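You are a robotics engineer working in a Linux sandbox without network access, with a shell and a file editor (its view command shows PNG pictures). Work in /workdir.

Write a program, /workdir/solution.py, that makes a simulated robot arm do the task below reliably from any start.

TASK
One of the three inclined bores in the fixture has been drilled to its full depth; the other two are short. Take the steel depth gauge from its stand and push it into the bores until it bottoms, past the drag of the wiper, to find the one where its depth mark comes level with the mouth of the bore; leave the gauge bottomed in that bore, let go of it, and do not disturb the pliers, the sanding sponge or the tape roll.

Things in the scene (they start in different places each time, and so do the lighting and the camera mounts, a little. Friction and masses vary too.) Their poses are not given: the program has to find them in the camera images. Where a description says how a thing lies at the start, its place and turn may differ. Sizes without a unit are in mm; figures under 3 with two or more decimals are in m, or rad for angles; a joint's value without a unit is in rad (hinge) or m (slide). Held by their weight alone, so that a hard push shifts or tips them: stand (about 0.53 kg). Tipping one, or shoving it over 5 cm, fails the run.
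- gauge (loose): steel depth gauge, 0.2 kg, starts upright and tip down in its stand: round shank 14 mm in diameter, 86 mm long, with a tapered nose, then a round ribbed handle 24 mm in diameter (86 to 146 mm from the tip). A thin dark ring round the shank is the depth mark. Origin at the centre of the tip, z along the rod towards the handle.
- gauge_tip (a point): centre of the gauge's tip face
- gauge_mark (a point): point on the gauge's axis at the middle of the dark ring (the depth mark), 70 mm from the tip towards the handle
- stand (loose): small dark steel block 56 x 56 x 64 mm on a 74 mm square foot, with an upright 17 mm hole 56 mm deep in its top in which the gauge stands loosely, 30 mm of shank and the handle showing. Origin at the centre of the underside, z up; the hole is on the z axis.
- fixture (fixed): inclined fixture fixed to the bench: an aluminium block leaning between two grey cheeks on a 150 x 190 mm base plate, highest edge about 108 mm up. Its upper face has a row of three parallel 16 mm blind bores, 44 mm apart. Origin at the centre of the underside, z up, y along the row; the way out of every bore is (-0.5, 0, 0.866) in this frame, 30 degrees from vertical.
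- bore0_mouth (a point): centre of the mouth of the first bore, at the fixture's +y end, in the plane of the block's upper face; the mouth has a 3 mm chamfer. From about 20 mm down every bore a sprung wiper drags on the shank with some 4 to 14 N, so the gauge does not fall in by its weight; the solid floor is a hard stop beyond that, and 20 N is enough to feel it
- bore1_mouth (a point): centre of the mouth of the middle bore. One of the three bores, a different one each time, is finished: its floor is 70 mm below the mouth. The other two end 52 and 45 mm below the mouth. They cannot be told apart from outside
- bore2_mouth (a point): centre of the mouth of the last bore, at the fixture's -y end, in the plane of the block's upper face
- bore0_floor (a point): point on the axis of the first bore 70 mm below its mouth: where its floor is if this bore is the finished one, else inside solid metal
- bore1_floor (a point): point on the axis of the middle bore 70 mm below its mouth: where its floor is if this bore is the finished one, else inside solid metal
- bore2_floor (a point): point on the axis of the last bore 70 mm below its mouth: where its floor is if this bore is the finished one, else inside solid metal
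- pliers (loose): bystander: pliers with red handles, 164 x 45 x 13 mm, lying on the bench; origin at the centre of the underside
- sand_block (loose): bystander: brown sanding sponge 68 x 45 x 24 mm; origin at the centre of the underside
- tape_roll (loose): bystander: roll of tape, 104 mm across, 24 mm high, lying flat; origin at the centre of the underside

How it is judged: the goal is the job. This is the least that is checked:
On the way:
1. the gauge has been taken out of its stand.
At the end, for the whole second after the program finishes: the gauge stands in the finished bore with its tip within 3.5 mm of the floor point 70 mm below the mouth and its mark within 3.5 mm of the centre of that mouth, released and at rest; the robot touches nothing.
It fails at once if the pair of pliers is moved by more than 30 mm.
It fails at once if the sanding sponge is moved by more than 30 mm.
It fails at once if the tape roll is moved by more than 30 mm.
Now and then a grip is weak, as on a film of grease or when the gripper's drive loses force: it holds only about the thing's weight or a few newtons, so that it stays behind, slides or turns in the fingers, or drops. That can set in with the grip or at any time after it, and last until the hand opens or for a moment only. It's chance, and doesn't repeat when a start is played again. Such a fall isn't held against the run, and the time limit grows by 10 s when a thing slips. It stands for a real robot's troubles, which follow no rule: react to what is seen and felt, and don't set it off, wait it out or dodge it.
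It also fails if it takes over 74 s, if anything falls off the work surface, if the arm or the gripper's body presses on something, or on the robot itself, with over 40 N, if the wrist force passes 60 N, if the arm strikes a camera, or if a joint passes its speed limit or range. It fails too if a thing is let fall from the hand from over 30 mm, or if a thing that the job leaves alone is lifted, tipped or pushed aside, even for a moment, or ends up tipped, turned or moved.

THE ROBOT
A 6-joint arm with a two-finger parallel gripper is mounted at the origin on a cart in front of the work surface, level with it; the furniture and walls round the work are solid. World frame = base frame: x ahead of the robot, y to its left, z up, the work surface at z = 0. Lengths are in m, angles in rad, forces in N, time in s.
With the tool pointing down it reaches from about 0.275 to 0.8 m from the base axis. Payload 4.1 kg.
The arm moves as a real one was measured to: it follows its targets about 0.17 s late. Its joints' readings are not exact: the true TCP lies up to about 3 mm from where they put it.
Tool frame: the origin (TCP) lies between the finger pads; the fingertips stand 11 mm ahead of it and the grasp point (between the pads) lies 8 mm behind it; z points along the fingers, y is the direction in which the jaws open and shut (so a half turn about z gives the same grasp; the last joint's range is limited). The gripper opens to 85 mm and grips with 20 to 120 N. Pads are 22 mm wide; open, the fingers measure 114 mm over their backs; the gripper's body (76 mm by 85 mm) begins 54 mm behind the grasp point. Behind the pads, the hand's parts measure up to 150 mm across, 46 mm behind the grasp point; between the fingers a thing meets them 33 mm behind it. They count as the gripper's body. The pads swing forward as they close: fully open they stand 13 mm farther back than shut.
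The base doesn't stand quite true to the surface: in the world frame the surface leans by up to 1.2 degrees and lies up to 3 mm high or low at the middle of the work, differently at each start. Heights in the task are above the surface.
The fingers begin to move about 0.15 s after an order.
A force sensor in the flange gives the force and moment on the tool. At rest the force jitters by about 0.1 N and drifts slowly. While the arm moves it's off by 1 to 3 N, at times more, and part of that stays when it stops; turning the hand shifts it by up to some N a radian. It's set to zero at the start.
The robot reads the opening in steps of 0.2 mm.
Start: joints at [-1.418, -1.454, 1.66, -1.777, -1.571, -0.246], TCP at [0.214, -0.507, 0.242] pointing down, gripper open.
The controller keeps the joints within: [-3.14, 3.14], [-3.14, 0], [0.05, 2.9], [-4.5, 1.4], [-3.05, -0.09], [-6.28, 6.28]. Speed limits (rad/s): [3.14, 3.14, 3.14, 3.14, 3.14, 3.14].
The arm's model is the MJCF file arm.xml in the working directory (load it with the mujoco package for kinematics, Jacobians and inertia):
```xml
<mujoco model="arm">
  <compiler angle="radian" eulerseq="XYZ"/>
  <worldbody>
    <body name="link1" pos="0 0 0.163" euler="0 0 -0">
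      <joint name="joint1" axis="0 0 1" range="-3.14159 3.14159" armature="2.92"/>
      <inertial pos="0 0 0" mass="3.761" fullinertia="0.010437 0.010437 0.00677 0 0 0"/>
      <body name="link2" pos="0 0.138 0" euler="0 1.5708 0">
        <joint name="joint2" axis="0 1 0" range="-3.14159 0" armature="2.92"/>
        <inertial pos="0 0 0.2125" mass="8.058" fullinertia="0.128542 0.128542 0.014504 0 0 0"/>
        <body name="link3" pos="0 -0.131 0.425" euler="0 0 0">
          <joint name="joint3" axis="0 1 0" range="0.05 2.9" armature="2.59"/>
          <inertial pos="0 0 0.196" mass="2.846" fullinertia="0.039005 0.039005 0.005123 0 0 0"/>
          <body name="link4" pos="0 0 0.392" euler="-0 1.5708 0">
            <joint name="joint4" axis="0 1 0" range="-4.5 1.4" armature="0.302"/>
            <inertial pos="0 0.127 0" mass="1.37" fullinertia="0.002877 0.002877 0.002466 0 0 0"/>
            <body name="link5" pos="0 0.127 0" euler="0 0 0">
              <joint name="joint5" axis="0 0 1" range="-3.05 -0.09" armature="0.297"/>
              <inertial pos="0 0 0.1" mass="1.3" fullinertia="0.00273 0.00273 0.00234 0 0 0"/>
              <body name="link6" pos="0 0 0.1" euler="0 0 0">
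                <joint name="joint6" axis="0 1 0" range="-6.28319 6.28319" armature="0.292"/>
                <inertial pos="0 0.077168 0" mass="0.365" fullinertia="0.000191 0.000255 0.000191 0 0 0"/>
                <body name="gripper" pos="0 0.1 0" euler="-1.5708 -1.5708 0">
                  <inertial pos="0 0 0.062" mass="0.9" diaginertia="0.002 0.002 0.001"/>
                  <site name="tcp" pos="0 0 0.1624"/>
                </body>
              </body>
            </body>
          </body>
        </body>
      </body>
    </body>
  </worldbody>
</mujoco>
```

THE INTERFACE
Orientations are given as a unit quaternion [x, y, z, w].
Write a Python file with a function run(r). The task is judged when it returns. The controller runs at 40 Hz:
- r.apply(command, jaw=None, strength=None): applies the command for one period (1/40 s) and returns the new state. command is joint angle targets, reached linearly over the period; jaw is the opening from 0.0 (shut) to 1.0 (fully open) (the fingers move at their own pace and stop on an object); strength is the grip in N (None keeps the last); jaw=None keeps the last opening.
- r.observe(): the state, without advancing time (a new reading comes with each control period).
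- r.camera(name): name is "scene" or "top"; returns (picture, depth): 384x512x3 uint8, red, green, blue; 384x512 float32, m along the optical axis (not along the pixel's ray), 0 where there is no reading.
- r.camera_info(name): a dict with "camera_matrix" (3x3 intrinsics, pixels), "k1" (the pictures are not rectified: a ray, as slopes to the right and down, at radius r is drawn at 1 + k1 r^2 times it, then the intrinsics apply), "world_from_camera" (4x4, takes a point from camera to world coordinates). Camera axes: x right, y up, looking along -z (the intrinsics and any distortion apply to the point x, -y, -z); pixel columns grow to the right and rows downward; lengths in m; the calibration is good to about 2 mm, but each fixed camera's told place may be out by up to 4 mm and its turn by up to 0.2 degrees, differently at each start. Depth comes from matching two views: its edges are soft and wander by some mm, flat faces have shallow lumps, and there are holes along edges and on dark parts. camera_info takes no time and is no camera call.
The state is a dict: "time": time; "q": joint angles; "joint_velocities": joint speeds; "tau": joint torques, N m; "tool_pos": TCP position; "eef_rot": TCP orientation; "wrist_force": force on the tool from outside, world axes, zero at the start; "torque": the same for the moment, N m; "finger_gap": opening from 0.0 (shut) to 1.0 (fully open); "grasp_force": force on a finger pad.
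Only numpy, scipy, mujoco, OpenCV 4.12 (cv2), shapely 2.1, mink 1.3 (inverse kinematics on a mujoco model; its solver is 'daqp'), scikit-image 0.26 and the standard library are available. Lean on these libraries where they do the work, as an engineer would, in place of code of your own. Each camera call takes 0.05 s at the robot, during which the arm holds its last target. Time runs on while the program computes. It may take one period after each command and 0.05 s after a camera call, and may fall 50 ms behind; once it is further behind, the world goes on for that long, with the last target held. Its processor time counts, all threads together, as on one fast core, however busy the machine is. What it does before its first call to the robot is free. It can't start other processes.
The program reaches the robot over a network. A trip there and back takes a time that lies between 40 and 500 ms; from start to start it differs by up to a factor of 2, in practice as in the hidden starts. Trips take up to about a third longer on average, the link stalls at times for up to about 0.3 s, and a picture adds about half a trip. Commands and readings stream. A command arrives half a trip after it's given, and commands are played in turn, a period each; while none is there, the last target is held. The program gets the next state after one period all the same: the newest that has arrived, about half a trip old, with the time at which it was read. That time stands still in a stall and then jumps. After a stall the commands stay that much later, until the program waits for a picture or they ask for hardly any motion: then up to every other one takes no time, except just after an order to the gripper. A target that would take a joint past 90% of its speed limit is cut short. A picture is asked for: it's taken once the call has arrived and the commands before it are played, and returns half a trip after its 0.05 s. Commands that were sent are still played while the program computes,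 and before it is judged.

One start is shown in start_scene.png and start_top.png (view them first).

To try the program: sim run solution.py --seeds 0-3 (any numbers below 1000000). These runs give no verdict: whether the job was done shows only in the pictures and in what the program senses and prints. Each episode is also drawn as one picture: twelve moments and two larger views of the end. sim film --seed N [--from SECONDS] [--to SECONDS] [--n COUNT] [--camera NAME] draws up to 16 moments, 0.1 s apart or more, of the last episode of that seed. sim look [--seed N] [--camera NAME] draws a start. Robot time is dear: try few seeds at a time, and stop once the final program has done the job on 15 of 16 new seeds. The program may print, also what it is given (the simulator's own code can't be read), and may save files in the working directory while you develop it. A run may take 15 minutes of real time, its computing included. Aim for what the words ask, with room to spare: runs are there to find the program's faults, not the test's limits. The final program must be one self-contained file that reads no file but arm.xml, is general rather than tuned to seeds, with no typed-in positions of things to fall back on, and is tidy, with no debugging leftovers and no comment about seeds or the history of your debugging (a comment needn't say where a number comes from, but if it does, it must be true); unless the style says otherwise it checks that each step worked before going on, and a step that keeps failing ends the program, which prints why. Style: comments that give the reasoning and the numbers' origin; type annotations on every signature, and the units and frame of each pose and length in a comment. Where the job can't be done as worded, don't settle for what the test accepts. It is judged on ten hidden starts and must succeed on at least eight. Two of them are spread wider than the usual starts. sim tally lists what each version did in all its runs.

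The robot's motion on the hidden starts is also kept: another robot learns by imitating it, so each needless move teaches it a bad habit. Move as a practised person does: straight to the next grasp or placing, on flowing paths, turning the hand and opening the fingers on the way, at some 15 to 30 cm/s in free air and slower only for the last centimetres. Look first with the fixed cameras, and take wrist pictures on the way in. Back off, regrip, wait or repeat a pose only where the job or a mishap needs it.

View /workdir/start_scene.png

View /workdir/start_top.png

```bash
cd /workdir; ls -la; cat arm.xml; sim --help; sim run --help; nproc; python -V
```

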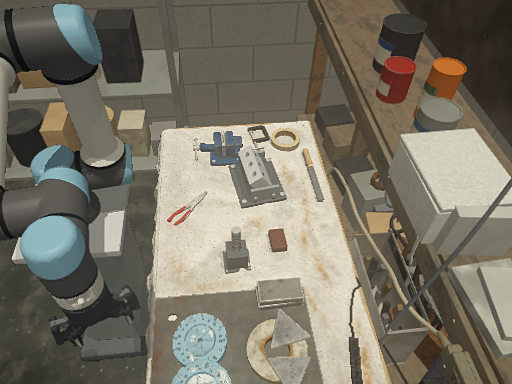

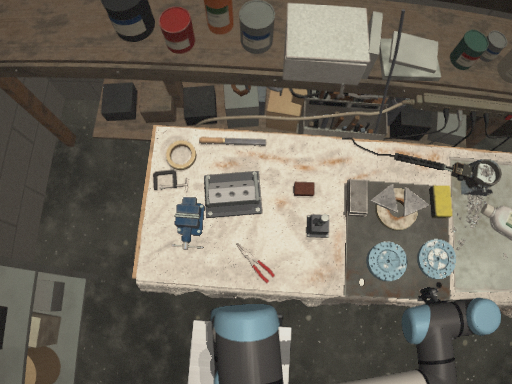

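```text
total 644
drwxr-xr-x  3 agent agent   4096 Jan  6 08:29 .
drwxr-xr-x 23 root  root    4096 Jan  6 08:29 ..
-rw-r--r--  1 agent agent   1908 Jan  1  1970 arm.xml
drwxr-xr-x  2 agent agent   4096 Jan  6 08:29 pics
-rw-r--r--  1 agent agent 316604 Jan  1  1970 start_scene.png
-rw-r--r--  1 agent agent 321815 Jan  1  1970 start_top.png
<mujoco model="arm">
  <compiler angle="radian" eulerseq="XYZ"/>
  <worldbody>
    <body name="link1" pos="0 0 0.163" euler="0 0 -0">
      <joint name="joint1" axis="0 0 1" range="-3.14159 3.14159" armature="2.92"/>
      <inertial pos="0 0 0" mass="3.761" fullinertia="0.010437 0.010437 0.00677 0 0 0"/>
      <body name="link2" pos="0 0.138 0" euler="0 1.5708 0">
        <joint name="joint2" axis="0 1 0" range="-3.14159 0" armature="2.92"/>
        <inertial pos="0 0 0.2125" mass="8.058" fullinertia="0.128542 0.128542 0.014504 0 0 0"/>
        <body name="link3" pos="0 -0.131 0.425" euler="0 0 0">
          <joint name="joint3" axis="0 1 0" range="0.05 2.9" armature="2.59"/>
          <inertial pos="0 0 0.196" mass="2.846" fullinertia="0.039005 0.039005 0.005123 0 0 0"/>
          <body name="link4" pos="0 0 0.392" euler="-0 1.5708 0">
            <joint name="joint4" axis="0 1 0" range="-4.5 1.4" armature="0.302"/>
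            <inertial pos="0 0.127 0" mass="1.37" fullinertia="0.002877 0.002877 0.002466 0 0 0"/>
            <body name="link5" pos="0 0.127 0" euler="0 0 0">
              <joint name="joint5" axis="0 0 1" range="-3.05 -0.09" armature="0.297"/>
              <inertial pos="0 0 0.1" mass="1.3" fullinertia="0.00273 0.00273 0.00234 0 0 0"/>
              <body name="link6" pos="0 0 0.1" euler="0 0 0">
                <joint name="joint6" axis="0 1 0" range="-6.28319 6.28319" armature="0.292"/>
                <inertial pos="0 0.077168 0" mass="0.365" fullinertia="0.000191 0.000255 0.000191 0 0 0"/>
                <body name="gripper" pos="0 0.1 0" euler="-1.5708 -1.5708 0">
                  <inertial pos="0 0 0.062" mass="0.9" diaginertia="0.002 0.002 0.001"/>
                  <site name="tcp" pos="0 0 0.1624"/>
                </body>
              </body>
            </body>
          </body>
        </body>
      </body>
    </body>
  </worldbody>
</mujoco>usage: sim [-h] {run,look,film,tally} ...

positional arguments:
  {run,look,film,tally}

options:
  -h, --help            show this help message and exit
usage: sim run [-h] [--seeds SEEDS] [--film] program

positional arguments:
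  program

options:
  -h, --help     show this help message and exit
  --seeds SEEDS
  --film
4
Python 3.13.15
```

```bash
cd /workdir; sim look --help; sim film --help; sim tally --help; mkdir -p data; cat > grab.py <<'E'
import numpy as np, pickle, time, os
def run(r):
    d={}
    s=r.observe(); print(s)
    for n in ("scene","top"):
        d[n+"_info"]=r.camera_info(n)
        d[n]=[]
    for k in range(3):
        for n in ("scene","top"):
            d[n].append(r.camera(n)); print(r.observe()["time"])
    print(d["scene_info"],d["top_info"])
    i=len(os.listdir("/workdir/data"))
    pickle.dump(d,open(f"/workdir/data/d{time.time():.3f}.pkl","wb"))
E
sim run grab.py --seeds 0-0; ls data pics
```

```text
usage: sim look [-h] [--seed SEED] [--camera CAMERA]

options:
  -h, --help       show this help message and exit
  --seed SEED
  --camera CAMERA
usage: sim film [-h] [--seed SEED] [--from START] [--to STOP] [--n N]
                [--camera CAMERA]

options:
  -h, --help       show this help message and exit
  --seed SEED
  --from START
  --to STOP
  --n N
  --camera CAMERA
usage: sim tally [-h] [program]

positional arguments:
  program

options:
  -h, --help  show this help message and exit
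seed 0: ran (2.13 s)
  peaks (forces smoothed over 0.04 s; joint_speed as a share of its limit): {'wrist_N': 0.02, 'joint_speed': 0.0}
  printed:
    {'time': 0.0, 'q': array([-1.4181  , -1.4535  ,  1.660008, -1.777296, -1.5708  , -0.246108]), 'joint_velocities': array([ 4.75333433e-04, -4.92455017e-04, -1.82664583e-03,  3.86305963e-04,
           -1.58131183e-03, -5.51729015e-06]), 'tau': array([-1.58190233e-01, -2.73768751e+01, -2.27125835e+01, -2.58384408e+00,
           -1.06521159e-02,  2.30556453e-02]), 'tool_pos': array([ 0.21357284, -0.5068175 ,  0.24230186]), 'eef_rot': array([ 8.33161682e-01, -5.53029486e-01, -4.16119718e-06, -1.84158227e-06]), 'wrist_force': array([0., 0., 0.]), 'torque': array([-7.42387760e-05, -1.04456330e-03,  6.31867201e-04]), 'grasp_force': 0.0, 'finger_gap': 0.9995316159250586}
    0.1083
    0.2333
    0.3667
    0.5167
    0.6417
    0.8083
    {'camera_matrix': array([[410.17175607,   0.        , 248.64133849],
           [  0.        , 410.17175607, 189.48734957],
           [  0.        ,   0.        ,   1.        ]]), 'k1': 0.02644859238818744, 'world_from_camera': array([[ 0.99505687,  0.08617178, -0.04935836,  0.45396519],
           [-0.09671469,  0.72809042, -0.67862406, -0.86494974],
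           [-0.02254089,  0.68004321,  0.73282545,  0.97461738],
           [ 0.        ,  0.        ,  0.        ,  1.        ]])} {'camera_matrix': array([[412.13695228,   0.        , 256.27566655],
           [  0.        , 412.13695228, 197.60806492],
           [  0.        ,   0.        ,   1.        ]]), 'k1': -0.14883855087962036, 'world_from_camera': array([[-0.00272489,  0.97636441, -0.21611365,  0.25700503],
           [-0.99994806, -0.00478277, -0.00899978, -0.0278115 ],
           [-0.00982068,  0.2160779 ,  0.97632674,  1.37018483],
           [ 0.        ,  0.        ,  0.        ,  1.        ]])}
1 run
data:
d1799224283.434.pkl

pics:
```

```bash
cd /workdir; sed -i 's/; print(s)//; s/; print(r.observe()\["time"\])//; /print(d\[/d' grab.py; for s in 1 2 3 4 5 6 7 8 9 10 11; do sim run grab.py --seeds $s-$s | head -1; done; i=0; for f in $(ls data/d1*.pkl); do mv $f data/s$i.pkl; i=$((i+1)); done; ls data pics
cat > v.py <<'E'
import pickle,numpy as np,cv2
def cloud(dep,info):
    K=info['camera_matrix'];h,w=dep.shape
    u,v=np.meshgrid(np.arange(w),np.arange(h))
    xd=(u-K[0,2])/K[0,0];yd=(v-K[1,2])/K[1,1]
    x,y=xd.copy(),yd.copy()
    for _ in range(12):
        f=1+info['k1']*(x*x+y*y);x=xd/f;y=yd/f
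    P=np.stack([x*dep,-y*dep,-dep],-1);T=info['world_from_camera']
    return P@T[:3,:3].T+T[:3,3]
if __name__=="__main__":
    ims=[];ims2=[]
    for s in range(12):
        d=pickle.load(open(f'data/s{s}.pkl','rb'))
        ims.append(d['top'][0][0]);ims2.append(d['scene'][0][0])
        print(s,d['top_info']['world_from_camera'][:3,3],d['scene_info']['world_from_camera'][:3,3],d['top_info']['k1'],d['scene_info']['k1'])
    for n,I in(('t',ims),('s',ims2)):
        cv2.imwrite(f'pics/all_{n}.png',np.vstack([np.hstack(I[i*3:i*3+3]) for i in range(4)])[...,::-1])
E
python v.py
```

View /workdir/pics/all_t.png

View /workdir/pics/all_s.png

```text
seed 1: ran (2.14 s)
seed 2: ran (2.23 s)
seed 3: ran (2.1 s)
seed 4: ran (2.02 s)
seed 5: ran (2.31 s)
seed 6: ran (2.11 s)
seed 7: ran (2.09 s)
seed 8: ran (2.05 s)
seed 9: ran (2.23 s)
seed 10: ran (2.16 s)
seed 11: ran (2.29 s)
data:
s0.pkl
s1.pkl
s10.pkl
s11.pkl
s2.pkl
s3.pkl
s4.pkl
s5.pkl
s6.pkl
s7.pkl
s8.pkl
s9.pkl

pics:
0 [ 0.25700503 -0.0278115   1.37018483] [ 0.45396519 -0.86494974  0.97461738] -0.14883855087962036 0.02644859238818744
1 [ 0.28141067 -0.02250888  1.3685878 ] [ 0.48527376 -0.8351675   0.9873665 ] -0.14883855087962036 0.02644859238818744
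2 [ 0.23840673 -0.04986407  1.38928881] [ 0.44613085 -0.86963506  0.97927653] -0.14883855087962036 0.02644859238818744
3 [ 0.23133627 -0.03908408  1.37829619] [ 0.43882678 -0.85044327  0.98711823] -0.14883855087962036 0.02644859238818744
4 [ 0.27659258 -0.02069372  1.36791259] [ 0.47707473 -0.82975818  1.0120974 ] -0.14883855087962036 0.02644859238818744
5 [ 0.23487107 -0.04886427  1.3904376 ] [ 0.45993179 -0.8444238   0.96854839] -0.14883855087962036 0.02644859238818744
6 [ 0.26288958 -0.04903342  1.39708564] [ 0.48524778 -0.83136432  1.00715527] -0.14883855087962036 0.02644859238818744
7 [ 0.24785626 -0.03611231  1.35950283] [ 0.43111112 -0.86483673  0.96645331] -0.14883855087962036 0.02644859238818744
8 [ 0.24288668 -0.0152547   1.38296287] [ 0.44459441 -0.83411386  1.00435518] -0.14883855087962036 0.02644859238818744
9 [ 0.24936141 -0.02094782  1.39040587] [ 0.46463564 -0.81592079  0.98852709] -0.14883855087962036 0.02644859238818744
10 [ 0.26580753 -0.03808826  1.39961724] [ 0.45379378 -0.84213532  0.97711112] -0.14883855087962036 0.02644859238818744
11 [ 0.22578512 -0.01748686  1.35642278] [ 0.43349416 -0.82425926  1.0053838 ] -0.14883855087962036 0.02644859238818744
```

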